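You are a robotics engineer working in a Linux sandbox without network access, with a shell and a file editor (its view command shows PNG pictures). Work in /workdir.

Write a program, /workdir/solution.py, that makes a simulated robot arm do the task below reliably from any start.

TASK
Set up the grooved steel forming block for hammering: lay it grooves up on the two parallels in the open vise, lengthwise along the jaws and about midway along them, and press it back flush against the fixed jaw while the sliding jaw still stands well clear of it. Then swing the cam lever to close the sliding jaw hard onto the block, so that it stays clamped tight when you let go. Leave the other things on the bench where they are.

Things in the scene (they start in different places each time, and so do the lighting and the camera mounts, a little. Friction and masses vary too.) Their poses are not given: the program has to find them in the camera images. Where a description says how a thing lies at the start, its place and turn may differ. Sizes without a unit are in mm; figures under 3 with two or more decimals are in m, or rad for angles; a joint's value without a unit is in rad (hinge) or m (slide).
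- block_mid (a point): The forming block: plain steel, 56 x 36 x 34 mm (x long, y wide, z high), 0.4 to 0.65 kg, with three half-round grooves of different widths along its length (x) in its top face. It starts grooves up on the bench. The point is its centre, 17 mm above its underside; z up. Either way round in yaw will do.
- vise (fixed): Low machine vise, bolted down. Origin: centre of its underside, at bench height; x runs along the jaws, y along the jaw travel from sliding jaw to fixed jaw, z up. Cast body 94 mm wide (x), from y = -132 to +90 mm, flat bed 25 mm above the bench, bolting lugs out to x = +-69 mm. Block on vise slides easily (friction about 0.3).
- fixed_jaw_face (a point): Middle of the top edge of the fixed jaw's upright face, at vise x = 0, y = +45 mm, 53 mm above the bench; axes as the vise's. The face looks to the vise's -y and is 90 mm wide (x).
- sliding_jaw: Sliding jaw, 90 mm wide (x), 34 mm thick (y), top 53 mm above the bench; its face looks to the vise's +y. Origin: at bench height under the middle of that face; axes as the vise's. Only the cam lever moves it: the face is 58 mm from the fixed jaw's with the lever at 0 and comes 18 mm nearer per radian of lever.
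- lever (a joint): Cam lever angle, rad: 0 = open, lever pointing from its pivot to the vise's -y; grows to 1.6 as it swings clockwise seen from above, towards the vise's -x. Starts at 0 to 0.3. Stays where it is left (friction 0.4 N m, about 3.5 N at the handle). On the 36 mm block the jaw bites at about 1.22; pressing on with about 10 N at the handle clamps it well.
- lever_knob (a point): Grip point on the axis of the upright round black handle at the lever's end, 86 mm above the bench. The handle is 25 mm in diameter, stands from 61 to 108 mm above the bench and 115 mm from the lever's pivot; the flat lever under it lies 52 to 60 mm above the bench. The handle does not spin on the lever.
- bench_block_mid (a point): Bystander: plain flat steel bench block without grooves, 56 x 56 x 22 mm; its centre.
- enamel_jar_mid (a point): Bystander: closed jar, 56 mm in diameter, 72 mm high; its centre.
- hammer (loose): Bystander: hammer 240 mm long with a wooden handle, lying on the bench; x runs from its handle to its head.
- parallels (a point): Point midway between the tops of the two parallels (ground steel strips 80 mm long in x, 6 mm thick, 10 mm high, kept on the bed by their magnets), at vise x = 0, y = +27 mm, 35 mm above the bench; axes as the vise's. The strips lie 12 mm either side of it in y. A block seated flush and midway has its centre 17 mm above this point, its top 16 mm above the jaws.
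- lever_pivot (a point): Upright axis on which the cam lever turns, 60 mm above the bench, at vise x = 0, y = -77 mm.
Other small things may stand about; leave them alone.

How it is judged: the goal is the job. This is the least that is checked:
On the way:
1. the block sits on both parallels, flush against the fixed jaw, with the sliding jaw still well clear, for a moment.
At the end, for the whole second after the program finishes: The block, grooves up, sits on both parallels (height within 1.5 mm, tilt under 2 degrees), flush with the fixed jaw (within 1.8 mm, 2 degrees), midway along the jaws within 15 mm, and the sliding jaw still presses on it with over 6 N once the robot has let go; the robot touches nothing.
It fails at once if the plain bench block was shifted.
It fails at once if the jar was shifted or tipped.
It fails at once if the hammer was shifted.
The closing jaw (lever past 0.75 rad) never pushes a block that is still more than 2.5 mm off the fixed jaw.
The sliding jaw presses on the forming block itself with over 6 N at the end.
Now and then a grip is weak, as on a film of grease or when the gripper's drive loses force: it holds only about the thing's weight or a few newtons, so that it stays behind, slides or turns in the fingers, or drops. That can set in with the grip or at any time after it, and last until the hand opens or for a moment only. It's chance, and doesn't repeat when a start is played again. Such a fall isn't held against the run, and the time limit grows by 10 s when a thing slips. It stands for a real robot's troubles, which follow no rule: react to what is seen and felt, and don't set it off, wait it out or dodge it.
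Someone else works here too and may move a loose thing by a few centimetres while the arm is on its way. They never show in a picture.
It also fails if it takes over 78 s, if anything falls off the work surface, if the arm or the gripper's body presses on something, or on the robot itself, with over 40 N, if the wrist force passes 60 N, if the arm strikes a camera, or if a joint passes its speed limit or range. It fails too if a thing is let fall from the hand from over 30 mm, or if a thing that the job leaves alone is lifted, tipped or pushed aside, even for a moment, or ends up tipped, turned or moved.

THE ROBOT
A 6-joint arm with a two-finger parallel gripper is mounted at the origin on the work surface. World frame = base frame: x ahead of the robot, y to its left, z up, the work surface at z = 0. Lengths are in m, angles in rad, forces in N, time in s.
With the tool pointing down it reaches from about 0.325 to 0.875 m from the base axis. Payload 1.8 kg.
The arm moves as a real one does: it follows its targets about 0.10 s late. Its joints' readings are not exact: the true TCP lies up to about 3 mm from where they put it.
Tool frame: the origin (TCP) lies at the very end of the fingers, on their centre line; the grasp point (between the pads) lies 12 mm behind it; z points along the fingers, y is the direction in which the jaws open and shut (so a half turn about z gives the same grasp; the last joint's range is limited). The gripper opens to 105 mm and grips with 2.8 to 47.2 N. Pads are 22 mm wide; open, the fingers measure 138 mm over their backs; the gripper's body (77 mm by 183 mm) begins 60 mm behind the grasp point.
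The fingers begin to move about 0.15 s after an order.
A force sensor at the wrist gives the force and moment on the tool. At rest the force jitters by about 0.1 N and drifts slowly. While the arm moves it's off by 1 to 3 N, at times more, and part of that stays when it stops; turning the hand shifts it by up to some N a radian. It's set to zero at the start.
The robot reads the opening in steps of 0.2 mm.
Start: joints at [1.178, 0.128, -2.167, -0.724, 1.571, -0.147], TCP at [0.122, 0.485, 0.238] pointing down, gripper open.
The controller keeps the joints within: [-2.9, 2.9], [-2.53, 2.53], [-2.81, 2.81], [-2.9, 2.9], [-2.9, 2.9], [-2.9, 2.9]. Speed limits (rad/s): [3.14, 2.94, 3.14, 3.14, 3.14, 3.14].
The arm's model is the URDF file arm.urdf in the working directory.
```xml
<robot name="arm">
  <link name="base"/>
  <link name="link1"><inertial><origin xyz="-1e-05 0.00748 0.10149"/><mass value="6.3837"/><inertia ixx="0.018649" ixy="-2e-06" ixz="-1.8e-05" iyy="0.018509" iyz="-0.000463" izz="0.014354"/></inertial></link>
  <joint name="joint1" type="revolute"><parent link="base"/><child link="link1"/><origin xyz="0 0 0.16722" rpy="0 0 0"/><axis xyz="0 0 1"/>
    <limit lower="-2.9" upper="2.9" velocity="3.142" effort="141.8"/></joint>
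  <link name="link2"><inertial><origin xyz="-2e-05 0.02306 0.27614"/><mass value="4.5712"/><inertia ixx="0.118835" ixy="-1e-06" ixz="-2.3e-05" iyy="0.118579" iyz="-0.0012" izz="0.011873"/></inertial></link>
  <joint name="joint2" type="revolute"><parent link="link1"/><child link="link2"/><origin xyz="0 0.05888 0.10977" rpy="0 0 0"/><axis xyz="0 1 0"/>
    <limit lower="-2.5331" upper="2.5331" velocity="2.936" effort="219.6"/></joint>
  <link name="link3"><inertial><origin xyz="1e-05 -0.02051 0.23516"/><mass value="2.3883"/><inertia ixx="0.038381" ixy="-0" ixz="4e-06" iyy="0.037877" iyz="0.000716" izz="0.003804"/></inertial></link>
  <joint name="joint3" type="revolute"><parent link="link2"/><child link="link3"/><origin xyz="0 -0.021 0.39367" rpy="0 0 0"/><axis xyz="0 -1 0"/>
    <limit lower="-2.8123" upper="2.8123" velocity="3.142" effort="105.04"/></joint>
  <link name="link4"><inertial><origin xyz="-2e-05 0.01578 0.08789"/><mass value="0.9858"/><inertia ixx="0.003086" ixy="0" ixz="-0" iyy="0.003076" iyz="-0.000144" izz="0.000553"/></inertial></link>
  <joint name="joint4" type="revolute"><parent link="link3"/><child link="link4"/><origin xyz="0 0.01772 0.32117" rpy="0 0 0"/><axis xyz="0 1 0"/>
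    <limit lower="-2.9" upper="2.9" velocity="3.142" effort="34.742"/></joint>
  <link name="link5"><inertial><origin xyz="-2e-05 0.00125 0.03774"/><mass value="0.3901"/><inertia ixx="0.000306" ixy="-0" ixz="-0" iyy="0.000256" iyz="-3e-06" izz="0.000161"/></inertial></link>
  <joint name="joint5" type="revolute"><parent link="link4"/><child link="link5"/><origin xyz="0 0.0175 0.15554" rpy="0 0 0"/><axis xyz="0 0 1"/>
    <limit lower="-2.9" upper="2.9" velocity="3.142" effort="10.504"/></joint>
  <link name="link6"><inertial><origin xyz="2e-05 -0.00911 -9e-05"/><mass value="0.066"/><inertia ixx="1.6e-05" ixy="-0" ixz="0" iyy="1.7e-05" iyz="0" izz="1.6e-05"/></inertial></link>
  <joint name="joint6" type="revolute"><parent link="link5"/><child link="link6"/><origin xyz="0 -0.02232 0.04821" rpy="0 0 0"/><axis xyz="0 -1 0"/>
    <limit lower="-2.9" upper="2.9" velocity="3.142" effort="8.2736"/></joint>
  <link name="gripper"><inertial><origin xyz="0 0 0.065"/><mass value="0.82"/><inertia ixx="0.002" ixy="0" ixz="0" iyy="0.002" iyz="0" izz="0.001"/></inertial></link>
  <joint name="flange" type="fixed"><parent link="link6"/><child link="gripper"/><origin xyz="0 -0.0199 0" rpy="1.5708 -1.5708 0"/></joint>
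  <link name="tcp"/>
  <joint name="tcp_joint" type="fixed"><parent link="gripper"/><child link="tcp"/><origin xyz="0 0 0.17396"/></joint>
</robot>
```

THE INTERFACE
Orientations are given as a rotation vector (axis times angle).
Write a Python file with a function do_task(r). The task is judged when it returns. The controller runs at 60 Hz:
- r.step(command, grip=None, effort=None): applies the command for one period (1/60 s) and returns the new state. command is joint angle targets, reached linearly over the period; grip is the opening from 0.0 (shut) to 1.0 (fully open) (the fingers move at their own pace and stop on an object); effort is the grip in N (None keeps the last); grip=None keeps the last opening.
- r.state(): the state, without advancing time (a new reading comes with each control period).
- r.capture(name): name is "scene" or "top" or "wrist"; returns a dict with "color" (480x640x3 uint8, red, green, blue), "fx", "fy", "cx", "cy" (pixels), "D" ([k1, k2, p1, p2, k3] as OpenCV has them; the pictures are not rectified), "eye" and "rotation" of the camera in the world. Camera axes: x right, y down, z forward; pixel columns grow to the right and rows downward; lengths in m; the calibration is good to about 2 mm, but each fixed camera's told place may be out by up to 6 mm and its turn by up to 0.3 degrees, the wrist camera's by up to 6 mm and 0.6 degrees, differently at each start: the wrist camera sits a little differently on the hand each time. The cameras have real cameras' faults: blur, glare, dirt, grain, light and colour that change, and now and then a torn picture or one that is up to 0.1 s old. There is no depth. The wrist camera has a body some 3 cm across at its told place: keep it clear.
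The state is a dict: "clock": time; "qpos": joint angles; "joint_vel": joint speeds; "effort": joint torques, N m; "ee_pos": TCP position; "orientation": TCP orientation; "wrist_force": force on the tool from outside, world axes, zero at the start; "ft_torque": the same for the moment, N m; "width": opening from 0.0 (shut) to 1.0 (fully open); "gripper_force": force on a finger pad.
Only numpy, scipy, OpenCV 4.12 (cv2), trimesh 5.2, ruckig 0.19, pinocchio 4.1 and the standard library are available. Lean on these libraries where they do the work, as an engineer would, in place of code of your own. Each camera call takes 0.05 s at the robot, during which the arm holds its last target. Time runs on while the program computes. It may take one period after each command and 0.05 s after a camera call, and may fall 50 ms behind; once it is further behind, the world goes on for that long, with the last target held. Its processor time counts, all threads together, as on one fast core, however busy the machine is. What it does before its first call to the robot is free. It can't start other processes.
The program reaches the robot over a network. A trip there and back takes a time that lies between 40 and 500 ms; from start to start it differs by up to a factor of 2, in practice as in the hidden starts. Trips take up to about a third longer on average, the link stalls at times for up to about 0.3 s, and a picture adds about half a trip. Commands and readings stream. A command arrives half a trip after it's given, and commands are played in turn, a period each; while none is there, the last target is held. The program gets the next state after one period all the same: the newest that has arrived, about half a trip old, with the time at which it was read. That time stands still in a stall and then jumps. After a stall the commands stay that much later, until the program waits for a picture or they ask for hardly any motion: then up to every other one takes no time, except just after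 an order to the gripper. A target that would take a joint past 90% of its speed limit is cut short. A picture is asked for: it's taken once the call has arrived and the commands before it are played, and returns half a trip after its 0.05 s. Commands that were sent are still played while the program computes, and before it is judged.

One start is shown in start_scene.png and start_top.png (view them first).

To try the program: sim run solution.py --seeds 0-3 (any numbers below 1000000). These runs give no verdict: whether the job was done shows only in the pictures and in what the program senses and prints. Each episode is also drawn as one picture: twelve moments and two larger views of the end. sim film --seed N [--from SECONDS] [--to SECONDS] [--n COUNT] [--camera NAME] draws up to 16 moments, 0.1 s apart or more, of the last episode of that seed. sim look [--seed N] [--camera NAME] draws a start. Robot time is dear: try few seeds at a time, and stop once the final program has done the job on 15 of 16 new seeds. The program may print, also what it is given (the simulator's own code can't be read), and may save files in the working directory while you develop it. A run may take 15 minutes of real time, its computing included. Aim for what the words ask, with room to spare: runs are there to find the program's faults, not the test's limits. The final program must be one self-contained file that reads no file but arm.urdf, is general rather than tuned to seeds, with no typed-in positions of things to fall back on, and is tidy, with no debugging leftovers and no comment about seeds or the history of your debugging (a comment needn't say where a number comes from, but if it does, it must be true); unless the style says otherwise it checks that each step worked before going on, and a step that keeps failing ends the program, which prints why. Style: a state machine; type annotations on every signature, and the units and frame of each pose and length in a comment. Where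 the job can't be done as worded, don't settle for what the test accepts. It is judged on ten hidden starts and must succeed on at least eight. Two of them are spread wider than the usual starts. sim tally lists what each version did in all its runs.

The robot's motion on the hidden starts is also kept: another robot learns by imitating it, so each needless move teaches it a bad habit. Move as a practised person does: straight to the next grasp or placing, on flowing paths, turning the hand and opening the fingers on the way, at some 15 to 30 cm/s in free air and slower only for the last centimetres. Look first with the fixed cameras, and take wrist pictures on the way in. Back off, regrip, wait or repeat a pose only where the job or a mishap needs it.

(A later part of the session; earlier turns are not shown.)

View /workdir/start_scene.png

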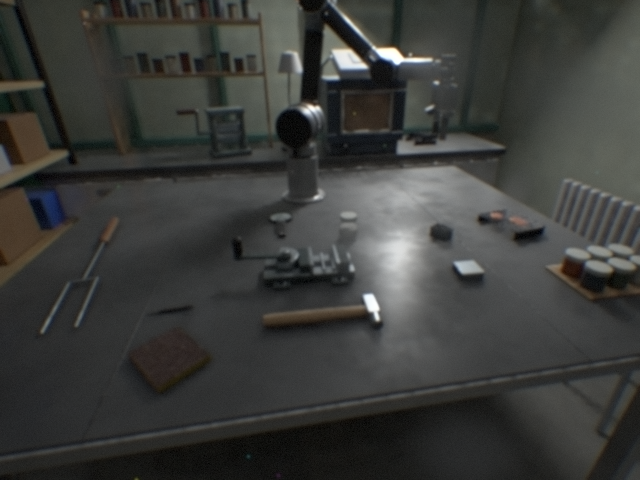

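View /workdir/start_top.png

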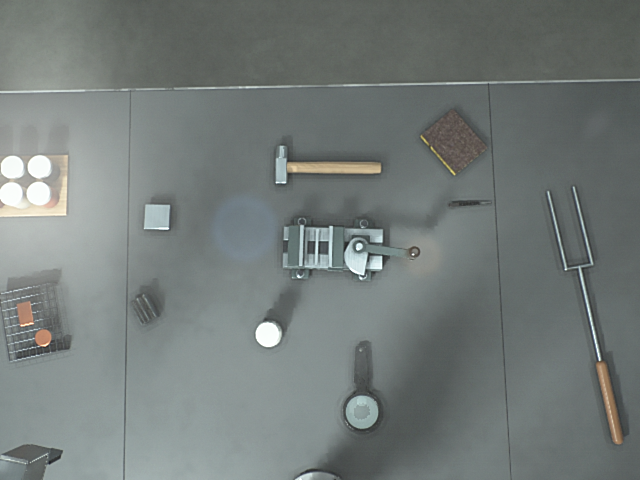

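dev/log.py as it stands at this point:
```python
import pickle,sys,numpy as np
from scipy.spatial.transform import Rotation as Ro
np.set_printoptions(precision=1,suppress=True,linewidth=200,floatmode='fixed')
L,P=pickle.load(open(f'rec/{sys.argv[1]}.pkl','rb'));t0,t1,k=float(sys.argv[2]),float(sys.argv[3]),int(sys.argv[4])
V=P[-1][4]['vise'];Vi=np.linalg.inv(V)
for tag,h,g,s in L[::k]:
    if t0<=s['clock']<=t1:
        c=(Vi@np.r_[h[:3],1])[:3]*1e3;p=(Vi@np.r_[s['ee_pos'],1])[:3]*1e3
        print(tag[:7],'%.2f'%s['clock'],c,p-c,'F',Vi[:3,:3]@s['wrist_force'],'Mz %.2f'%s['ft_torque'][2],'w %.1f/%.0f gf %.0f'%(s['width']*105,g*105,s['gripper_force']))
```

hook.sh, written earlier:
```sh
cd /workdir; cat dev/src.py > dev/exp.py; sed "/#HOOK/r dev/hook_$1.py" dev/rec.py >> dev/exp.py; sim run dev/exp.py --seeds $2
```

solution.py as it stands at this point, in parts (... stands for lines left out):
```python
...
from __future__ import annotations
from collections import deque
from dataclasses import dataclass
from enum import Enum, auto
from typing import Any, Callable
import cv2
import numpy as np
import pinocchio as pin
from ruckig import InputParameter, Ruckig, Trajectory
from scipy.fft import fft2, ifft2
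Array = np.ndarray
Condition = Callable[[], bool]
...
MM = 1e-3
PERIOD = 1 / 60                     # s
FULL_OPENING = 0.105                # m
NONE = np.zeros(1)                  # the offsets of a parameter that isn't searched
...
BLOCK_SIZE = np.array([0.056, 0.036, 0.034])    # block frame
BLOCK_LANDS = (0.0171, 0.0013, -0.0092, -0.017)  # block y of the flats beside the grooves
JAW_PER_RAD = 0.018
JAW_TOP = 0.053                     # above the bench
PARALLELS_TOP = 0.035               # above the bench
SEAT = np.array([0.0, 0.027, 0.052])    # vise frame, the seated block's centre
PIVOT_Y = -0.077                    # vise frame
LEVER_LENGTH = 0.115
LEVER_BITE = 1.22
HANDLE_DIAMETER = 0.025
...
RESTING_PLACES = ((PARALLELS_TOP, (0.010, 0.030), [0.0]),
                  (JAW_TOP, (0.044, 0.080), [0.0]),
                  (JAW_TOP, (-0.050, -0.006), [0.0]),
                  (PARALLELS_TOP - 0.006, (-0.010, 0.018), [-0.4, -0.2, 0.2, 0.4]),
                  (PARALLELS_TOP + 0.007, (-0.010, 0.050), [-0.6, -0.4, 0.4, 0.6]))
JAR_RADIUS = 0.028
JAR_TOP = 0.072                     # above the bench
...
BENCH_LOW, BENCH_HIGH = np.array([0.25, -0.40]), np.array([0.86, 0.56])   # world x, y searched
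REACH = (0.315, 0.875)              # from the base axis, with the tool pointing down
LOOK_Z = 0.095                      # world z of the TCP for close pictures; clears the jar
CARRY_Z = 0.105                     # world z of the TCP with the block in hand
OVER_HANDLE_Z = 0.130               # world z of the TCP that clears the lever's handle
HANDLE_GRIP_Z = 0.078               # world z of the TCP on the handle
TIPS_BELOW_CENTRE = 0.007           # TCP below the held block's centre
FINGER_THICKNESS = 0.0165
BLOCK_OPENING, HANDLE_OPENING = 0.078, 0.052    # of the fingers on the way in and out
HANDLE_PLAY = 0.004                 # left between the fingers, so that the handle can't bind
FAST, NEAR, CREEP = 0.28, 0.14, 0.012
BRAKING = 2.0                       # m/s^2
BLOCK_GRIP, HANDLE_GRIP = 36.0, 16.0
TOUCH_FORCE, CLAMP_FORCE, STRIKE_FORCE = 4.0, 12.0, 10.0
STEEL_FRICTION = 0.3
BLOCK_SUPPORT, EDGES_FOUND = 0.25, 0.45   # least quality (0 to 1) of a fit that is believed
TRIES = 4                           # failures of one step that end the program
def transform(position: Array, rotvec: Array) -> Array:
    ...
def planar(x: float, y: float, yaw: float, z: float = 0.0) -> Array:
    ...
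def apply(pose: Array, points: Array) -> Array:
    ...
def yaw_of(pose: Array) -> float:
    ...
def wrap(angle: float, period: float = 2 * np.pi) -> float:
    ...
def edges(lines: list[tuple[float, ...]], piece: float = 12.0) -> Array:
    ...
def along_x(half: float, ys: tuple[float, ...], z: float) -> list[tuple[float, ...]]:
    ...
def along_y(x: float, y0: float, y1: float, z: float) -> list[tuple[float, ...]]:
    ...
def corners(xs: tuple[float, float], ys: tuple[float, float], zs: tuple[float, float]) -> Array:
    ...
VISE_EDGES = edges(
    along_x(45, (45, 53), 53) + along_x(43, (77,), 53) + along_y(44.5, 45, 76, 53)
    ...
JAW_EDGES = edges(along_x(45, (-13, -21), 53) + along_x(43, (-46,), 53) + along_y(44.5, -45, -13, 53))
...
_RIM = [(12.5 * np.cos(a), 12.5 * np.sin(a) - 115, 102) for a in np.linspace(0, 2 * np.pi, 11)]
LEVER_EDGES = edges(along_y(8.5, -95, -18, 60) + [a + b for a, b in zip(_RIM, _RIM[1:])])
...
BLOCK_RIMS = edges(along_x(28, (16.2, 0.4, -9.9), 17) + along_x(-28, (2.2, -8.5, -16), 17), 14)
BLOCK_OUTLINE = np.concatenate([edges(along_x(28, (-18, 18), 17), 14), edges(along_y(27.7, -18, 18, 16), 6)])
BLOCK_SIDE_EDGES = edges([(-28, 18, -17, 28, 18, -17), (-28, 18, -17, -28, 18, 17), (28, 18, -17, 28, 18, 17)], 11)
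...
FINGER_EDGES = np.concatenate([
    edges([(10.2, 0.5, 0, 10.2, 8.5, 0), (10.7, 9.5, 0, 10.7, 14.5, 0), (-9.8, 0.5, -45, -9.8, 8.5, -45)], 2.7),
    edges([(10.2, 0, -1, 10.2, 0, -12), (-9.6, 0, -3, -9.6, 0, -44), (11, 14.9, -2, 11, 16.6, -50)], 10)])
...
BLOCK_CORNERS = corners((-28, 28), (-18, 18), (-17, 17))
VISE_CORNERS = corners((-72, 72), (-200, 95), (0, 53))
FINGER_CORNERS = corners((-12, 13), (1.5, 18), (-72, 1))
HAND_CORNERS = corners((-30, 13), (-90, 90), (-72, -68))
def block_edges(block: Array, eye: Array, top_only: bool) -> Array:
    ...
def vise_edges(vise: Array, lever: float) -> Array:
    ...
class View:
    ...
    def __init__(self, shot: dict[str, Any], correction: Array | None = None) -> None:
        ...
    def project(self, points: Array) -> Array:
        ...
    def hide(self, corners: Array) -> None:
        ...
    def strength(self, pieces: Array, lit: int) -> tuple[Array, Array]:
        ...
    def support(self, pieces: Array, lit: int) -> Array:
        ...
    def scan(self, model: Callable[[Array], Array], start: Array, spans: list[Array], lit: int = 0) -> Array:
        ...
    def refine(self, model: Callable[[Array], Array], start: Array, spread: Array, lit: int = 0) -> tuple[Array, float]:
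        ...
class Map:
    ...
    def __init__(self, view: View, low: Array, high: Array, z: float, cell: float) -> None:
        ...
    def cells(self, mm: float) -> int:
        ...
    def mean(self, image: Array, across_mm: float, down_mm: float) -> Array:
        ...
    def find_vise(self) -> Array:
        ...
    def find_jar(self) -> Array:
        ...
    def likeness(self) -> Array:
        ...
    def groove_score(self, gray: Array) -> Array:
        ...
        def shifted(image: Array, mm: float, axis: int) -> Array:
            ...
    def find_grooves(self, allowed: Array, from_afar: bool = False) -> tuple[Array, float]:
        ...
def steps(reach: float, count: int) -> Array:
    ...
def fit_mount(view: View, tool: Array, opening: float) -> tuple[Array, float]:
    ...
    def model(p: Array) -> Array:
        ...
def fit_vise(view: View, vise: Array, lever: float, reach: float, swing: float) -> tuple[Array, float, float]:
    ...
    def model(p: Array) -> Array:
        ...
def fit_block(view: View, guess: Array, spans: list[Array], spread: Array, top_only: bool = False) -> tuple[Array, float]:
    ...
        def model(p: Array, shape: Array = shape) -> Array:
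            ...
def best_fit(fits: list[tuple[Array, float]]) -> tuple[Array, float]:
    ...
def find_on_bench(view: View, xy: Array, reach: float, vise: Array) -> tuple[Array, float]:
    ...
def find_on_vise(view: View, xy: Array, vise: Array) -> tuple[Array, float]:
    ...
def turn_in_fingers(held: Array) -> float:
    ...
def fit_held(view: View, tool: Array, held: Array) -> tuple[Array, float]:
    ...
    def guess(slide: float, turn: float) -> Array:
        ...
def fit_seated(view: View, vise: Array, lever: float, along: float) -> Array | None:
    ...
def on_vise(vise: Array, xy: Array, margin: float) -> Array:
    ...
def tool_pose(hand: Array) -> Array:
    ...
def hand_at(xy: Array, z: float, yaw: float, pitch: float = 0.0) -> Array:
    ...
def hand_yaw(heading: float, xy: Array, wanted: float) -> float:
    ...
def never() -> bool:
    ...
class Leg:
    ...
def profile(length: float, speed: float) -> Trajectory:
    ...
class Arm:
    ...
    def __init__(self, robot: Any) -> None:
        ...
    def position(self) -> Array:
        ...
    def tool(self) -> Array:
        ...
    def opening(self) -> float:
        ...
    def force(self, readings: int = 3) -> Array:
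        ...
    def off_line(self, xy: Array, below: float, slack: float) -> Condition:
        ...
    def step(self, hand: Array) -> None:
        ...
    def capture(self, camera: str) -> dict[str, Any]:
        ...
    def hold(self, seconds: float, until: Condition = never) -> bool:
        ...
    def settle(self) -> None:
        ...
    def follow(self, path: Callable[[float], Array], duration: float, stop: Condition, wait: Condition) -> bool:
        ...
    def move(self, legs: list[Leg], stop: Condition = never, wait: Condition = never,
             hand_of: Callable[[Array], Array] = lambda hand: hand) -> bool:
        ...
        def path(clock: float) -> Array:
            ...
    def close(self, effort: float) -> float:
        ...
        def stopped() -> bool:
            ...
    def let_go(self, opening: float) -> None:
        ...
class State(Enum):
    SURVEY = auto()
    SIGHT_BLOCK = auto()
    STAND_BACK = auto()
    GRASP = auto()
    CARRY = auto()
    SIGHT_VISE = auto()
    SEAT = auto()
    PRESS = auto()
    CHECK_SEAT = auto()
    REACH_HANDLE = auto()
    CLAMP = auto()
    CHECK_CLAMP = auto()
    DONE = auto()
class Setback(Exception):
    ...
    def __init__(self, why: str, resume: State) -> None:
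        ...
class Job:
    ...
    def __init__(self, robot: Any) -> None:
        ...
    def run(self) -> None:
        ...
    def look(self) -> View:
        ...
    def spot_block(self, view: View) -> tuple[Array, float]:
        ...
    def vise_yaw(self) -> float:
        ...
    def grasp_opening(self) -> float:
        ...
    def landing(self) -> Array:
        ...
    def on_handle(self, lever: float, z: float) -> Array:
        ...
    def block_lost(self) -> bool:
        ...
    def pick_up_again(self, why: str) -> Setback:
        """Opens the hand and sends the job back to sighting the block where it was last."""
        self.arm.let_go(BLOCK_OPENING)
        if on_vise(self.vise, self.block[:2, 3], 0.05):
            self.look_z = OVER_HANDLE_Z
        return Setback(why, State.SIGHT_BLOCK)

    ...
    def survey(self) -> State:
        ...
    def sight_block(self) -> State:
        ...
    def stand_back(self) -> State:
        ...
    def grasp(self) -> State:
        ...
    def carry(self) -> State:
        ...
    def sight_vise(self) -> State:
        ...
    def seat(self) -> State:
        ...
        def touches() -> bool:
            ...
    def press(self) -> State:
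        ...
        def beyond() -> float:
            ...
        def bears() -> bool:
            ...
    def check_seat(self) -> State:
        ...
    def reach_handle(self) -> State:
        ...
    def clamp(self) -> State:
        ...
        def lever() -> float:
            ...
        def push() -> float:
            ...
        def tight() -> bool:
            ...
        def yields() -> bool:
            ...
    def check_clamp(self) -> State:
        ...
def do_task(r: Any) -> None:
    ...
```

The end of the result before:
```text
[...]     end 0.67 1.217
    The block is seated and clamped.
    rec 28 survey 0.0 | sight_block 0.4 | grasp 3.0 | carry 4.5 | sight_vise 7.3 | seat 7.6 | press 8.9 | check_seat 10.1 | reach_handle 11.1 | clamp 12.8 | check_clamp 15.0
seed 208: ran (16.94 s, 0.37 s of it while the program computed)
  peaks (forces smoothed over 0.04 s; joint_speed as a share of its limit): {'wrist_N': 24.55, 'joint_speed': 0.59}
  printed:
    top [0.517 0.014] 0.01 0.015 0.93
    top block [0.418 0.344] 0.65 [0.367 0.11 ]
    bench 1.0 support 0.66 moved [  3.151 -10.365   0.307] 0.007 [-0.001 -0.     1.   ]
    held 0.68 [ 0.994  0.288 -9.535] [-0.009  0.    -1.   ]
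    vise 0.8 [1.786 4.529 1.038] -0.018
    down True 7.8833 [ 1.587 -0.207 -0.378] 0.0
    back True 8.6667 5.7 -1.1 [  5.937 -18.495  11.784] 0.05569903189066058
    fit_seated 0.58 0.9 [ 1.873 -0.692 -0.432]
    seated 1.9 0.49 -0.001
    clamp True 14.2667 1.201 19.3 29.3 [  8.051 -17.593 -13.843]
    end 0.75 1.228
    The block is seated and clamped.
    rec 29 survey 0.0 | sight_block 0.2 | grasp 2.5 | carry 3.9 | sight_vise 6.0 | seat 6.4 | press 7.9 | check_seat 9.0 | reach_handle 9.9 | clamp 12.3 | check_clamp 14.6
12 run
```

```bash
cd /workdir; python3 dev/log.py 30 4.4 6.6 3; sim film --seed 206 --from 4.8 --to 8.8 --n 12 --camera wrist; sim tally
```

```text
grasp 4.40 [-17.6 247.2  15.9] [-0.9 -0.7 20.5] F [ 0.6 -1.4 -0.3] Mz 0.01 w 78.0/78 gf 0
grasp 4.46 [-17.6 247.2  13.1] [-0.9 -0.7 15.1] F [ 0.6 -1.0 -0.2] Mz 0.00 w 78.0/78 gf 0
grasp 4.51 [-17.6 247.2  11.9] [-1.0 -0.7  9.7] F [0.3 0.1 0.4] Mz 0.02 w 78.0/78 gf 0
grasp 4.56 [-17.6 247.2  11.6] [-1.2 -0.8  4.2] F [ 0.2 -0.9 -0.8] Mz -0.03 w 78.0/78 gf 0
grasp 4.61 [-17.6 247.2  11.6] [-1.5 -0.9 -0.1] F [-0.3  0.5 -1.3] Mz -0.02 w 78.0/0 gf 0
grasp 4.66 [-17.6 247.2  11.6] [-1.6 -1.0 -2.4] F [ 0.1  0.7 -0.9] Mz 0.01 w 78.0/0 gf 0
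grasp 4.71 [-17.6 247.2  11.6] [-1.3 -0.9 -2.8] F [ 0.7  0.2 -0.3] Mz 0.02 w 78.0/0 gf 0
grasp 4.75 [-17.6 247.2  11.6] [-0.8 -0.7 -2.3] F [0.6 0.8 0.1] Mz 0.02 w 78.0/0 gf 0
grasp 4.81 [-17.6 247.2  11.6] [-0.5 -0.5 -2.0] F [0.3 0.5 0.2] Mz 0.01 w 78.0/0 gf 0
grasp 4.86 [-17.6 247.2  11.6] [-0.5 -0.5 -2.0] F [0.1 0.4 0.1] Mz 0.02 w 75.9/0 gf 0
grasp 4.90 [-17.6 247.2  11.6] [-0.5 -0.5 -2.0] F [0.1 0.5 0.2] Mz 0.02 w 70.3/0 gf 0
grasp 4.96 [-17.6 247.2  11.6] [-0.5 -0.5 -2.0] F [0.2 0.5 0.1] Mz 0.02 w 60.4/0 gf 0
grasp 5.00 [-17.6 247.2  11.6] [-0.6 -0.5 -2.0] F [-0.3  0.6 -2.5] Mz 0.00 w 55.7/0 gf 36
carry 5.05 [-17.6 247.2  11.6] [-0.6 -0.4 -2.0] F [ 0.5 -0.8 -0.6] Mz 0.01 w 55.7/0 gf 36
carry 5.10 [-17.6 247.2  11.8] [-0.6 -0.3 -2.3] F [ 0.6 -0.9  0.2] Mz 0.00 w 55.7/0 gf 36
carry 5.15 [-17.6 247.2  12.9] [-0.6 -0.3 -3.4] F [ 0.6 -0.8  0.1] Mz -0.01 w 55.7/0 gf 36
carry 5.21 [-17.6 247.2  15.4] [-0.6 -0.3 -5.9] F [ 0.5 -0.7  0.1] Mz 0.00 w 55.7/0 gf 27
carry 5.25 [-17.6 247.2  20.0] [ -0.7  -0.3 -10.4] F [ 0.5 -0.4 -2.1] Mz 0.01 w 55.7/0 gf 23
carry 5.30 [-17.6 247.2  26.8] [ -0.4  -0.1 -16.4] F [ 0.2 -1.2 -2.6] Mz 0.00 w 55.7/0 gf 23
carry 5.35 [-17.6 247.2  35.6] [  0.4   0.3 -22.9] F [-1.2 -0.6 -3.3] Mz 0.01 w 55.7/0 gf 23
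carry 5.40 [-17.6 247.2  45.7] [  1.4   0.7 -29.2] F [ 0.0 -0.3 -2.6] Mz 0.02 w 55.7/0 gf 23
carry 5.45 [-17.6 247.2  56.6] [  1.7   0.8 -34.9] F [-0.3 -0.4 -1.6] Mz 0.00 w 55.7/0 gf 23
carry 5.50 [-17.6 247.2  67.5] [  2.5   1.1 -38.0] F [ 0.2 -1.6 -2.1] Mz 0.00 w 55.5/0 gf 23
carry 5.56 [-17.6 247.2  77.5] [  4.0   1.8 -35.7] F [1.7 0.4 0.9] Mz 0.01 w 42.5/0 gf 0
carry 5.60 [-17.6 247.2  82.4] [  4.9   2.2 -30.7] F [ 0.8  0.4 -0.4] Mz -0.02 w 26.6/0 gf 0
carry 5.66 [-17.6 247.2  82.9] [  5.8   2.5 -16.9] F [0.4 0.1 0.1] Mz -0.00 w 8.5/78 gf 0
carry 5.70 [-17.5 247.3  82.6] [ 6.1  2.6 -6.8] F [ 1.0 -0.6 -0.2] Mz 0.01 w 3.5/78 gf 0
carry 5.75 [-17.2 247.4  81.6] [6.5 2.8 4.5] F [ 0.5 -1.0  1.9] Mz 0.01 w 1.2/78 gf 0
carry 5.80 [-16.6 247.7  79.2] [ 6.3  2.7 13.0] F [ 1.0 -0.1  1.5] Mz 0.01 w 0.4/78 gf 0
carry 5.86 [-15.7 248.1  75.8] [ 4.4  1.9 16.9] F [1.1 1.7 1.1] Mz 0.02 w 0.4/78 gf 0
carry 5.90 [-14.6 248.5  71.8] [ 2.1  0.9 19.4] F [0.2 1.1 1.1] Mz -0.00 w 1.9/78 gf 0
carry 5.96 [-13.6 249.0  67.9] [ 0.1  0.1 20.2] F [0.7 0.5 1.5] Mz 0.01 w 9.5/78 gf 0
carry 6.01 [-12.7 249.3  64.7] [-2.2 -0.9 18.1] F [ 0.1 -0.6  1.8] Mz 0.00 w 18.2/78 gf 0
carry 6.05 [-12.2 249.6  62.7] [-4.2 -1.7 14.3] F [-0.8 -0.5  0.0] Mz 0.01 w 25.8/78 gf 0
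carry 6.10 [-12.0 249.6  62.0] [-5.5 -2.2  8.0] F [-0.1  0.1 -1.0] Mz 0.01 w 35.1/78 gf 0
carry 6.16 [-12.0 249.7  61.9] [-5.9 -2.4  1.0] F [ 0.3  0.2 -0.5] Mz 0.00 w 46.2/78 gf 0
sight_b 6.20 [-12.0 249.7  61.9] [-5.4 -2.2 -2.5] F [0.5 0.3 0.1] Mz -0.01 w 54.0/78 gf 0
sight_b 6.25 [-12.0 249.7  62.4] [-4.5 -1.8 -5.2] F [-0.7  0.7  0.3] Mz 0.01 w 63.5/78 gf 0
sight_b 6.30 [-12.0 249.7  63.8] [-3.6 -1.5 -6.9] F [ 0.3  0.5 -0.2] Mz 0.00 w 72.2/78 gf 0
sight_b 6.35 [-12.0 249.7  67.0] [-2.6 -1.0 -9.1] F [0.4 0.7 0.6] Mz 0.03 w 75.9/78 gf 0
sight_b 6.41 [-12.0 249.7  71.5] [ -2.0  -0.8 -13.2] F [0.1 0.7 0.5] Mz 0.02 w 77.4/78 gf 0
sight_b 6.45 [-12.0 249.7  77.0] [ -1.8  -0.7 -18.5] F [ 0.2  0.8 -0.4] Mz 0.03 w 77.8/78 gf 0
sight_b 6.50 [-12.1 249.6  82.7] [ -1.3  -0.5 -22.8] F [ 0.6  0.9 -1.1] Mz 0.02 w 78.0/78 gf 0
sight_b 6.56 [-12.6 249.3  88.0] [ -0.6  -0.2 -24.4] F [ 0.0  0.5 -0.4] Mz -0.00 w 78.0/78 gf 0
sight_b 6.60 [-13.5 248.9  92.3] [ -0.0   0.1 -24.6] F [-0.6 -0.1 -1.0] Mz -0.00 w 78.0/78 gf 0
picture: /workdir/pics/part_0_206.png
version 1, dev/grab.py: 2 runs, on seeds 0-1; peak wrist force 0 N, highest fall 0 mm, largest shift of a thing to be left alone 0 mm
version 2, dev/probe.py: 2 runs, on seeds 0-1; peak wrist force 1 N, highest fall 0 mm, largest shift of a thing to be left alone 0 mm
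version 3, dev/run.py: 2 runs, on seeds 0-1; peak wrist force 48 N, highest fall 0 mm, largest shift of a thing to be left alone 0 mm
version 4, dev/run.py: 2 runs, on seeds 0-1; peak wrist force 48 N, highest fall 0 mm, largest shift of a thing to be left alone 0 mm
version 5, dev/run.py: 6 runs, on seeds 2-7; peak wrist force 47 N, highest fall 0 mm, largest shift of a thing to be left alone 0 mm
version 6, dev/exp.py: 3 runs, on seeds 3-5; peak wrist force 1 N, highest fall 0 mm, largest shift of a thing to be left alone 0 mm
version 7, dev/run.py: 8 runs, on seeds 26,28-29,45,72,74,76,102; peak wrist force 29 N, highest fall 0 mm, largest shift of a thing to be left alone 0 mm
version 8, dev/run.py: 12 runs, on seeds 37,76,90,200-208; peak wrist force 30 N, highest fall 0 mm, largest shift of a thing to be left alone 0 mm
The program as it stands hasn't run.
```

```bash
cd /workdir; python3 - <<'E'
s=open('dev/src.py').read()
def rep(a,b,n=1):
    global s
    assert s.count(a)==n,(s.count(a),a); s=s.replace(a,b)
rep('''        self.arm.let_go(BLOCK_OPENING)
        if on_vise''','''        self.arm.grip = BLOCK_OPENING
        self.arm.hold(1.0, lambda: self.arm.state["gripper_force"] < 1.0)
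        if on_vise''')
open('dev/src.py','w').write(s)
E
cat > dev/hook_f.py <<'E'
    mode=open('/workdir/dev/mode').read().split();st0=R.r.step;F={'on':None}
    def step(q,g,e):
        a=j.arm
        if F['on'] is None:
            if mode[0]=='carry' and R.tag=='carry' and a.hand[2]>.1 and np.linalg.norm(a.hand[:2]-j.landing()[:2])<float(mode[1]): F['on']=1
            if mode[0]=='seat' and R.tag=='seat' and a.hand[2]<float(mode[1]): F['on']=1
            if mode[0]=='press' and R.tag=='press': F['on']=1
            if mode[0]=='lever' and R.tag=='clamp' and j.vise_yaw()-a.hand[3]>.6: F['on']=1
        if F['on']:
            if g>(.45 if mode[0]=='lever' else .7): F['on']=0
            elif mode[0]=='lever': e=2.8
            else: F['on']+=1; g=.59 if F['on']<(14 if mode[0]!='press' else 999) else g
        return st0(q,g,e)
    class _P: pass
    p=_P();p.step=step;p.capture=R.r.capture;p.state=R.r.state;R.r=p
E
for m in "carry 0.17:209" "seat 0.062:210" "press:211" "lever:212"; do echo ${m%:*} > dev/mode; echo == $m; bash dev/hook.sh f ${m#*:} | grep -v "mount\|top\|1 run"; done
```

```text
== carry 0.17:209
seed 209: ran (24.16 s, 0.3 s of it while the program computed)
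  peaks (forces smoothed over 0.04 s; joint_speed as a share of its limit): {'wrist_N': 20.91, 'joint_speed': 0.52}
  printed:
    bench 0.99 support 0.81 moved [-3.108 10.574  0.059] 0.079 [0. 0. 1.]
    4.7 s, CARRY: the block slipped out of the fingers
    bench 0.97 support 0.79 moved [  0.662   3.691 -22.283] 0.001 [0. 0. 1.]
    8.9 s, CARRY: the block slipped out of the fingers
    bench 1.04 support 0.76 moved [ -35.739   30.501 -102.524] 0.092 [-0.     0.001  1.   ]
    held 0.85 [-1.753  0.012 -5.439] [ 0.002 -0.001 -1.   ]
    vise 0.84 [-0.718 10.911  0.745] -0.014
    down True 15.6 [ 0.406  0.008 -1.946] 0.0
    back True 16.4 5.4 -0.9 [ -2.706 -16.373  15.534] 0.05569903189066058
    fit_seated 0.8 0.81 [-0.016 -0.153 -0.353]
    seated -0.0 -0.02 -0.001
    clamp True 21.4 1.207 17.8 29.1 [  7.489 -17.276 -10.891]
    end 0.65 1.217
    The block is seated and clamped.
    rec 31 survey 0.0 | sight_block 0.2 | grasp 2.7 | carry 4.1 | sight_block 4.7 | grasp 5.4 | carry 6.7 | sight_block 8.9 | grasp 10.1 | carry 12.1 | sight_vise 13.5 | seat 13.7 | press 15.6 | check_seat 16.7 | reach_handle 17.6 | clamp 19.3 | check_clamp 21.8
seed 209 drawn, picture: /workdir/pics/film_38_209.png
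== seat 0.062:210
seed 210: ran (17.0 s, 0.24 s of it while the program computed)
  peaks (forces smoothed over 0.04 s; joint_speed as a share of its limit): {'wrist_N': 26.56, 'joint_speed': 0.47}; upsets: ['block was moved 23 mm at 2.2 s']
  printed:
    bench 0.97 support 0.73 moved [-19.238   3.106  -0.101] -0.069 [-0. -0.  1.]
    held 0.76 [ 0.989 -0.084 -9.593] [-0.01   0.001 -1.   ]
    vise 0.82 [ 0.405 13.855  0.907] -0.015
    down True 8.7667 [ 1.121 -0.436  6.583] 0.0
    back True 9.6 6.0 2.5 [-2.111 -9.648  0.654] 0.05569903189066058
    fit_seated 0.8 0.92 [ 0.781 -1.139 -0.919]
    seated 0.7 0.66 -0.001
    clamp True 14.2583 1.204 21.4 29.3 [  9.072 -19.354 -16.672]
    end 0.57 1.228
    The block is seated and clamped.
    rec 32 survey 0.0 | sight_block 0.3 | grasp 3.2 | carry 4.8 | sight_vise 7.3 | seat 7.6 | press 8.8 | check_seat 9.9 | reach_handle 10.9 | clamp 12.6 | check_clamp 14.6
seed 210 drawn, picture: /workdir/pics/film_39_210.png
== press:211
seed 211: ran (22.17 s, 0.42 s of it while the program computed)
  peaks (forces smoothed over 0.04 s; joint_speed as a share of its limit): {'wrist_N': 23.48, 'joint_speed': 0.49}; upsets: ['block was moved 22 mm at 3.2 s']
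  printed:
    bench 0.86 support 0.71 moved [27.306 15.399 -1.252] -0.09 [0.001 0.001 1.   ]
    held 0.82 [ 2.288  0.005 -9.1  ] [ 0.008  0.001 -1.   ]
    vise 0.78 [ 7.096  4.989 -0.039] -0.017
    down True 9.3667 [1.13  0.011 0.299] 0.0
    back False 10.35 5.5 7.4 [-0.521 -0.446  4.663] 0.0618878132118451
    fit_seated 0.8 0.74 [ 1.676 -6.855 -0.639]
    seated 1.7 6.52 -0.003
    11.8 s, CHECK_SEAT: the block lies 6.5 mm off the fixed jaw, 2 mm from midway, -0.1 degrees askew
    back True 14.2667 6.5 -0.5 [ -3.783 -16.457   1.459] 0.05569903189066058
    fit_seated 0.72 0.88 [ 2.383 -0.271  0.438]
    seated 2.4 0.47 0.006
    clamp True 19.4 1.212 19.3 29.3 [ 11.392 -16.172 -11.846]
    end 0.69 1.225
    The block is seated and clamped.
    rec 33 survey 0.0 | sight_block 1.2 | grasp 4.1 | carry 5.7 | sight_vise 7.4 | seat 7.9 | press 9.4 | check_seat 10.7 | grasp 11.8 | press 13.3 | check_seat 14.6 | reach_handle 15.6 | clamp 17.3 | check_clamp 19.8
seed 211 drawn, picture: /workdir/pics/film_40_211.png
== lever:212
seed 212: ran (20.27 s, 0.24 s of it while the program computed)
  peaks (forces smoothed over 0.04 s; joint_speed as a share of its limit): {'wrist_N': 41.55, 'joint_speed': 0.56}
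  printed:
    bench 0.92 support 0.81 moved [ -9.252 -14.305  -1.724] 0.062 [-0.002  0.     1.   ]
    held 0.81 [-0.378 -0.361 -8.113] [ 0.016 -0.002 -1.   ]
    vise 0.84 [-2.598  3.743  0.193] -0.017
    down True 8.0667 [-0.025  0.041 -0.511] 0.0
    back True 8.9667 5.5 -0.3 [  4.75  -20.237  12.487] 0.05569903189066058
    fit_seated 0.77 0.8 [ 1.855 -0.094  0.223]
    seated 1.9 0.21 -0.004
    clamp True 14.9083 1.205 7.5 59.8 [ 7.452 -4.566 -2.719]
    clamp True 17.6083 1.213 19.7 29.3 [ 15.251 -14.303 -15.169]
    end 0.64 1.235
    The block is seated and clamped.
    rec 34 survey 0.0 | sight_block 0.2 | grasp 2.5 | carry 4.0 | sight_vise 6.2 | seat 6.4 | press 8.1 | check_seat 9.3 | reach_handle 10.3 | clamp 12.0 | clamp 16.1 | check_clamp 17.9
seed 212 drawn, picture: /workdir/pics/film_41_212.png
```

```bash
cd /workdir; for m in "carry 0.09:213" "carry 0.05:214" "carry 0.015:215" "seat 0.2:216" "seat 0.085:217"; do echo ${m%:*} > dev/mode; echo == $m; bash dev/hook.sh f ${m#*:} | grep -v "mount\|  top \[\|1 run"; done; python3 dev/log.py 34 14.5 17.9 5
```

```text
== carry 0.09:213
seed 213: stopped at 18.57 s: the force at the wrist passed 60 N (18.57 s, 0.88 s of it while the program computed)
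  peaks (forces smoothed over 0.04 s; joint_speed as a share of its limit): {'wrist_N': 62.52, 'joint_speed': 0.3}
  printed:
    top block [0.378 0.372] 0.58 [0.403 0.107]
    bench 1.01 support 0.82 moved [17.16  -0.055 -0.719] -0.0 [-0.     0.001  1.   ]
    6.5 s, CARRY: the block slipped out of the fingers
    bench 0.2 onvise 0.54 onvise 0.55 onvise 0.31 onvise 0.41 onvise 0.62 support 0.45 moved [ 17.936  -3.767 -63.963] -0.024 [0.    0.001 1.   ]
    9.6 s, GRASP: the fingers shut to 0 mm, not on the block's ends
    bench 0.21 onvise 0.48 onvise 0.57 onvise 0.31 onvise 0.42 onvise 0.57 support 0.45 moved [-21.208   0.52   -3.869] -0.007 [-0.003  0.001  1.   ]
    12.8 s, GRASP: the fingers shut to 0 mm, not on the block's ends
    bench 0.26 onvise 0.49 onvise 0.55 onvise 0.36 onvise 0.38 onvise 0.54 support 0.45 moved [26.46  -1.506  3.867] 0.015 [0.001 0.    1.   ]
    16.1 s, GRASP: the fingers shut to 0 mm, not on the block's ends
    bench 0.21 onvise 0.5 onvise 0.5 onvise 0.34 onvise 0.38 onvise 0.59 support 0.45 moved [-25.743   1.227  -4.541] -0.015 [-0.002  0.     1.   ]
    rec 35 survey 0.0 | sight_block 0.3 | grasp 2.4 | carry 3.9 | sight_block 6.5 | grasp 7.6 | sight_block 9.6 | grasp 10.7 | sight_block 12.8 | grasp 14.0 | sight_block 16.1 | grasp 17.2
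seed 213 drawn, picture: /workdir/pics/film_42_213.png
== carry 0.05:214
seed 214: ran (47.18 s, 2.33 s of it while the program computed)
  peaks (forces smoothed over 0.04 s; joint_speed as a share of its limit): {'wrist_N': 7.49, 'joint_speed': 0.59}; upsets: ['block was moved 24 mm at 1.4 s']
  printed:
    top block [0.36 0.39] 0.48 [0.445 0.056]
    bench 0.95 support 0.75 moved [ 15.674 -12.071  -1.367] -0.045 [-0.002  0.     1.   ]
    7.0 s, SIGHT_VISE: the block slipped out of the fingers
    bench 0.22 onvise 0.33 onvise 0.5 onvise 0.3 onvise 0.37 onvise 0.55 support 0.36 moved [ 14.846  32.658 -52.051] -0.069 [ 0.081 -0.629  0.773]
    10.2 s, GRASP: the fingers shut to 0 mm, not on the block's ends
    bench 0.3 onvise 0.31 onvise 0.42 onvise 0.12 onvise 0.36 onvise 0.45 support 0.0 moved [-668.349  -88.21   -63.842] -0.143 [0. 0. 1.]
    bench 0.35 onvise 0.33 onvise 0.44 onvise 0.12 onvise 0.32 onvise 0.41 support 0.0 moved [-668.349  -88.21   -63.842] -0.143 [0. 0. 1.]
    11.5 s, SIGHT_BLOCK: no block with its grooves up shows in the wrist picture
    top block [ 0.3 -0.1] 0.35 [0.445 0.056]
    top block [ 0.3 -0.1] 0.34
    bench 0.34 support 0.0 moved [-4.   0.5  0. ] 0.0 [0. 0. 1.]
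    bench 0.37 support 0.0 moved [-6.5  1.   0. ] 0.0 [0. 0. 1.]
    20.8 s, SIGHT_BLOCK: no block with its grooves up shows in the wrist picture
    top block [0.494 0.06 ] 0.3 [0.445 0.056]
    top block [0.494 0.06 ] 0.31
    bench 0.4 support 0.0 moved [27.5 11.   0. ] 1.571 [0. 0. 1.]
    bench 0.33 support 0.0 moved [28. 10.  0.] 1.571 [0. 0. 1.]
    27.8 s, SIGHT_BLOCK: no block with its grooves up shows in the wrist picture
    top block [0.75  0.066] 0.29 [0.445 0.056]
    top block [0.75  0.066] 0.3
    bench 0.28 onvise 0.46 onvise 0.5 onvise 0.38 onvise 0.48 onvise 0.57 support 0.37 moved [-59.625  20.04   52.468] -1.39 [-0.  0.  1.]
    38.8 s, GRASP: the fingers shut to 0 mm, not on the block's ends
    bench 0.22 onvise 0.34 onvise 0.48 onvise 0.32 onvise 0.39 onvise 0.42 support 0.31 moved [-45.879   2.893  -1.86 ] 0.001 [-0.001 -0.     1.   ]
    44.3 s, GRASP: the fingers shut to 0 mm, not on the block's ends
    bench 0.2 onvise 0.27 onvise 0.42 onvise -inf onvise 0.3 onvise 0.34 support 0.0 moved [-644.496  -88.933  -67.608] -0.182 [0. 0. 1.]
    bench 0.36 onvise 0.28 onvise 0.43 onvise -inf onvise 0.31 onvise 0.32 support 0.0 moved [-644.496  -88.933  -67.608] -0.182 [0. 0. 1.]
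    45.6 s, SIGHT_BLOCK: no block with its grooves up shows in the wrist picture
    Giving up: SIGHT_BLOCK failed 4 times.
    rec 36 survey 0.0 | sight_block 0.3 | grasp 2.5 | carry 4.0 | sight_vise 6.7 | sight_block 7.0 | grasp 8.1 | sight_block 10.2 | stand_back 11.5 | survey 15.1 | sight_block 16.0 | stand_back 20.8 | survey 23.8 | sight_block 24.7 | stand_back 27.8 | survey 30.7 | sight_block 31.6 | grasp 35.3 | sight_block 38.8 | grasp 42.2 | sight_block 44.3
seed 214 drawn, picture: /workdir/pics/film_43_214.png
== carry 0.015:215
seed 215: ran (22.02 s, 0.58 s of it while the program computed)
  peaks (forces smoothed over 0.04 s; joint_speed as a share of its limit): {'wrist_N': 37.79, 'joint_speed': 0.45}; upsets: ['block was moved 25 mm at 1.5 s']
  printed:
    top block [0.38  0.238] 0.58 [0.403 0.113]
    bench 0.87 support 0.77 moved [-13.702  21.528  -1.617] 0.06 [0.    0.001 1.   ]
    7.2 s, SIGHT_VISE: the block slipped out of the fingers
    bench 0.18 onvise 0.57 onvise 0.57 onvise 0.27 onvise 0.57 onvise 0.68 support 0.61 moved [ -1.024  -5.519 -56.215] -0.015 [-0.082  0.609  0.789]
    held 0.74 [ 0.814 -0.126 -9.639] [ 0.659  0.    -0.752]
    vise 0.78 [1.514 0.249 0.027] -0.013
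    down True 12.2667 [ 2.046 -0.788 10.358] 0.5
    back True 13.5417 6.6 -2.9 [  2.357 -33.009   6.886] 0.05569903189066058
    fit_seated 0.73 0.74 [ 0.958 -0.467 -0.098]
    seated 1.0 0.42 -0.005
    clamp True 19.3833 1.214 22.4 29.3 [ 12.039 -18.907 -13.995]
    end 0.71 1.213
    The block is seated and clamped.
    rec 37 survey 0.0 | sight_block 0.2 | grasp 2.6 | carry 4.1 | sight_vise 6.8 | sight_block 7.2 | grasp 8.0 | carry 9.8 | sight_vise 10.5 | seat 10.7 | press 12.3 | check_seat 14.6 | reach_handle 15.9 | clamp 17.6 | check_clamp 19.7
seed 215 drawn, picture: /workdir/pics/film_44_215.png
== seat 0.2:216
seed 216: ran (21.46 s, 0.97 s of it while the program computed)
  peaks (forces smoothed over 0.04 s; joint_speed as a share of its limit): {'wrist_N': 37.55, 'joint_speed': 0.28}; upsets: ['block was moved 17 mm at 1.5 s']
  printed:
    top block [0.408 0.232] 0.61 [0.451 0.08 ]
    bench 1.09 support 0.75 moved [13.051 17.399  0.999] -0.006 [-0.  0.  1.]
    held 0.77 [ 1.561  0.043 -9.492] [ 0.007 -0.002 -1.   ]
    vise 0.85 [ 1.517 -0.003  0.415] -0.018
    down True 7.2083 [ 1.413  0.058 29.819] 0.0
    7.4 s, SEAT: the block slipped out of the fingers
    bench 0.21 onvise 0.55 onvise 0.43 onvise 0.3 onvise 0.62 onvise 0.67 support 0.45 moved [  5.732  30.969 -29.503] 0.016 [ 0.001 -0.637  0.771]
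    10.5 s, GRASP: the fingers shut to 0 mm, not on the block's ends
    bench 0.22 onvise 0.53 onvise 0.67 onvise 0.22 onvise 0.31 onvise 0.65 support 0.42 moved [  7.514 -29.737 -15.528] -0.014 [ 0.001 -0.001  1.   ]
    13.8 s, GRASP: the fingers shut to 0 mm, not on the block's ends
    bench 0.2 onvise 0.64 onvise 0.44 onvise 0.34 onvise 0.55 onvise 0.7 support 0.39 moved [-2.872 -1.341  3.347] 0.006 [-0.  0.  1.]
    16.9 s, GRASP: the fingers shut to 0 mm, not on the block's ends
    bench 0.22 onvise 0.56 onvise 0.45 onvise 0.33 onvise 0.54 onvise 0.7 support 0.43 moved [-1.764 31.327 12.027] -0.001 [ 0.001 -0.637  0.771]
    20.1 s, GRASP: the fingers shut to 0 mm, not on the block's ends
    Giving up: GRASP failed 4 times.
    rec 38 survey 0.0 | sight_block 0.3 | grasp 2.7 | carry 4.2 | sight_vise 6.3 | seat 6.6 | sight_block 7.4 | grasp 8.4 | sight_block 10.5 | grasp 11.6 | sight_block 13.8 | grasp 15.0 | sight_block 16.9 | grasp 18.0
seed 216 drawn, picture: /workdir/pics/film_45_216.png
== seat 0.085:217
seed 217: ran (19.99 s, 0.23 s of it while the program computed)
  peaks (forces smoothed over 0.04 s; joint_speed as a share of its limit): {'wrist_N': 25.54, 'joint_speed': 0.49}
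  printed:
    top block [0.476 0.364] 0.95 [0.367 0.107]
    bench 1.01 support 0.74 moved [  7.078 -16.574  -0.889] -0.027 [0. 0. 1.]
    held 0.79 [ 1.612  0.433 -8.029] [ 0.012  0.001 -1.   ]
    vise 0.83 [-0.457 -5.929  0.404] -0.014
    down True 7.2333 [ 0.176 -0.581  6.277] 0.0
    back False 8.55 6.1 7.1 [ 0.5   -3.485 11.375] 0.05569903189066058
    fit_seated 0.79 0.81 [-0.97  -4.738 -1.02 ]
    seated -1.0 4.19 -0.008
    9.8 s, CHECK_SEAT: the block lies 4.2 mm off the fixed jaw, -1 mm from midway, -0.5 degrees askew
    back True 12.3 4.2 0.6 [  3.941 -19.121  -0.548] 0.05569903189066058
    fit_seated 0.77 0.82 [-2.564 -0.042 -0.58 ]
    seated -2.6 -0.24 -0.006
    clamp True 17.3167 1.224 19.5 29.3 [ 10.273 -16.851 -14.912]
    end 0.67 1.23
    The block is seated and clamped.
    rec 39 survey 0.0 | sight_block 0.2 | grasp 2.6 | carry 4.1 | sight_vise 6.1 | seat 6.4 | press 7.2 | check_seat 8.9 | grasp 9.8 | press 11.3 | check_seat 12.6 | reach_handle 13.6 | clamp 15.3 | check_clamp 17.6
seed 217 drawn, picture: /workdir/pics/film_46_217.png
clamp 14.55 [-112.5 -100.6   77.8] [-0.0 -4.6 -0.9] F [ 5.3 -5.2 -3.4] Mz 0.11 w 53.2/29 gf 3
clamp 14.63 [-112.7  -99.7   77.8] [ 0.0 -4.6 -0.8] F [ 5.6 -5.4 -2.9] Mz 0.10 w 54.9/29 gf 3
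clamp 14.71 [-112.9  -98.9   77.8] [ 0.1 -4.5 -0.7] F [ 5.8 -5.2 -3.2] Mz 0.11 w 56.5/29 gf 3
clamp 14.79 [-112.9  -98.9   77.8] [-0.0 -3.6 -0.7] F [ 5.6 -5.4 -3.2] Mz 0.13 w 58.4/29 gf 3
clamp 14.88 [-112.9  -98.9   77.8] [-0.1 -2.9 -0.6] F [ 6.0 -5.2 -2.8] Mz 0.14 w 59.6/29 gf 3
clamp 14.96 [-112.9  -99.0   77.8] [-0.1 -2.6 -0.6] F [ 6.1 -5.1 -2.9] Mz 0.15 w 60.0/68 gf 3
clamp 15.05 [-113.0 -100.3   77.5] [-0.5 -2.9 -0.1] F [ 19.8 -30.0 -24.8] Mz 0.19 w 50.3/68 gf 16
clamp 15.13 [-113.0 -101.6   77.2] [-0.5 -1.6  0.1] F [ 19.7 -29.5 -24.6] Mz 0.22 w 50.3/68 gf 16
clamp 15.21 [-113.0 -101.6   77.2] [-0.2 -0.4  0.1] F [ 5.9 -4.4 -2.1] Mz 0.13 w 58.4/68 gf 2
clamp 15.30 [-113.0 -101.6   77.2] [-0.2 -0.1 -0.0] F [-0.1 -0.5 -0.4] Mz 0.02 w 66.4/68 gf 0
clamp 15.38 [-113.0 -101.9   77.2] [-0.3  0.1 -0.0] F [ 0.2 -0.8 -0.1] Mz 0.02 w 67.5/52 gf 0
clamp 15.46 [-112.4 -103.5   77.3] [-0.8  1.7 -0.1] F [ 0.0 -0.8 -0.3] Mz 0.01 w 67.9/52 gf 0
clamp 15.55 [-111.2 -107.1   77.4] [-2.0  5.3 -0.2] F [ 0.1 -0.7 -0.3] Mz 0.01 w 65.6/52 gf 0
clamp 15.63 [-109.7 -111.5   77.6] [-4.0  8.6 -0.3] F [  1.4 -19.7  -9.4] Mz -0.15 w 55.5/52 gf 10
clamp 15.72 [-108.3 -115.5   77.7] [-5.1 10.0 -0.5] F [-3.8 -7.4 -2.0] Mz -0.13 w 52.8/52 gf 3
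clamp 15.80 [-107.5 -117.7   77.8] [-3.5  9.6  0.1] F [-0.6 -0.6 -0.0] Mz 0.01 w 52.2/52 gf 0
clamp 15.88 [-107.4 -118.2   77.8] [-1.9  6.5  0.8] F [-0.3 -1.3  0.1] Mz 0.03 w 52.0/52 gf 0
clamp 15.97 [-107.4 -118.2   77.8] [-1.0  4.3  1.1] F [0.6 0.0 0.2] Mz 0.02 w 52.0/52 gf 0
clamp 16.04 [-107.4 -118.2   77.8] [-0.5  3.0  1.3] F [ 0.4 -0.4  0.1] Mz 0.00 w 52.0/52 gf 0
clamp 16.12 [-107.4 -118.0   77.8] [0.0 1.9 1.5] F [ 0.1 -0.4  0.3] Mz 0.02 w 52.0/29 gf 0
clamp 16.12 [-107.8 -117.1   77.8] [0.4 0.9 1.5] F [ 0.1 -0.4  0.3] Mz 0.02 w 52.0/29 gf 0
clamp 16.12 [-107.8 -117.1   77.8] [0.4 0.9 1.5] F [ 0.1 -0.4  0.3] Mz 0.02 w 52.0/29 gf 0
clamp 16.38 [-107.8 -117.1   77.8] [ 0.5 -0.6  0.6] F [ 0.4 -0.3 -0.6] Mz -0.00 w 41.7/29 gf 0
clamp 16.47 [-107.8 -117.1   77.8] [ 0.4 -0.8  0.2] F [-0.0 -0.3 -0.2] Mz 0.01 w 31.2/29 gf 0
clamp 16.55 [-107.8 -117.1   77.8] [ 0.3 -0.8  0.1] F [ 0.1 -0.4 -0.1] Mz 0.01 w 29.3/29 gf 0
clamp 16.63 [-107.8 -117.1   77.8] [ 0.3 -0.8  0.1] F [ 0.1 -0.4 -0.1] Mz -0.00 w 29.1/29 gf 0
clamp 16.71 [-107.8 -117.1   77.8] [ 0.3 -0.8  0.1] F [ 0.2 -0.2  0.1] Mz 0.02 w 29.1/29 gf 0
clamp 16.80 [-108.1 -116.1   77.8] [ 0.7 -1.7  0.1] F [ 0.3 -0.2  0.1] Mz 0.01 w 29.1/29 gf 0
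clamp 16.83 [-108.5 -115.0   77.8] [ 1.1 -2.8  0.1] F [ 0.2 -0.2  0.1] Mz 0.01 w 29.1/29 gf 0
clamp 16.96 [-108.5 -115.0   77.8] [ 1.1 -2.8  0.1] F [ 0.0 -0.5  0.2] Mz 0.02 w 29.1/29 gf 0
clamp 17.05 [-108.5 -115.0   77.8] [ 1.1 -2.8  0.1] F [ 0.4 -0.5 -0.3] Mz 0.00 w 29.1/29 gf 0
clamp 17.13 [-108.9 -114.1   77.8] [ 1.4 -3.8  0.1] F [ 1.0 -0.8  0.3] Mz 0.01 w 29.1/29 gf 0
clamp 17.22 [-109.2 -113.1   77.8] [ 0.6 -4.0 -0.5] F [ 4.0 -2.0  0.9] Mz 0.05 w 29.1/29 gf 2
clamp 17.29 [-109.5 -112.2   77.8] [ 0.8 -4.9 -0.2] F [ 7.1 -5.8 -4.0] Mz 0.07 w 29.1/29 gf 3
clamp 17.38 [-109.8 -111.2   77.8] [ 0.9 -5.2 -0.1] F [  9.2 -10.2  -7.8] Mz 0.04 w 29.1/29 gf 6
clamp 17.47 [-109.9 -111.0   77.8] [ 0.9 -4.9 -0.1] F [ 11.0 -13.9 -11.7] Mz 0.06 w 29.1/29 gf 8
clamp 17.55 [-109.9 -111.0   77.8] [ 0.8 -4.5 -0.0] F [ 13.7 -16.5 -14.7] Mz 0.08 w 29.3/29 gf 9
clamp 17.63 [-109.9 -111.0   77.8] [ 0.8 -4.5 -0.0] F [ 13.9 -16.5 -15.3] Mz 0.05 w 29.3/52 gf 10
clamp 17.72 [-109.7 -111.8   77.8] [ 0.7 -3.7 -0.0] F [ 14.1 -16.5 -15.5] Mz 0.08 w 29.3/52 gf 10
clamp 17.80 [-109.3 -114.1   77.8] [ 0.3 -1.4 -0.0] F [ 14.1 -16.5 -15.4] Mz 0.08 w 29.3/52 gf 10
clamp 17.88 [-109.1 -115.5   77.8] [-0.1  0.2 -0.0] F [ 0.7 -1.3  1.3] Mz 0.01 w 33.4/52 gf 0
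```

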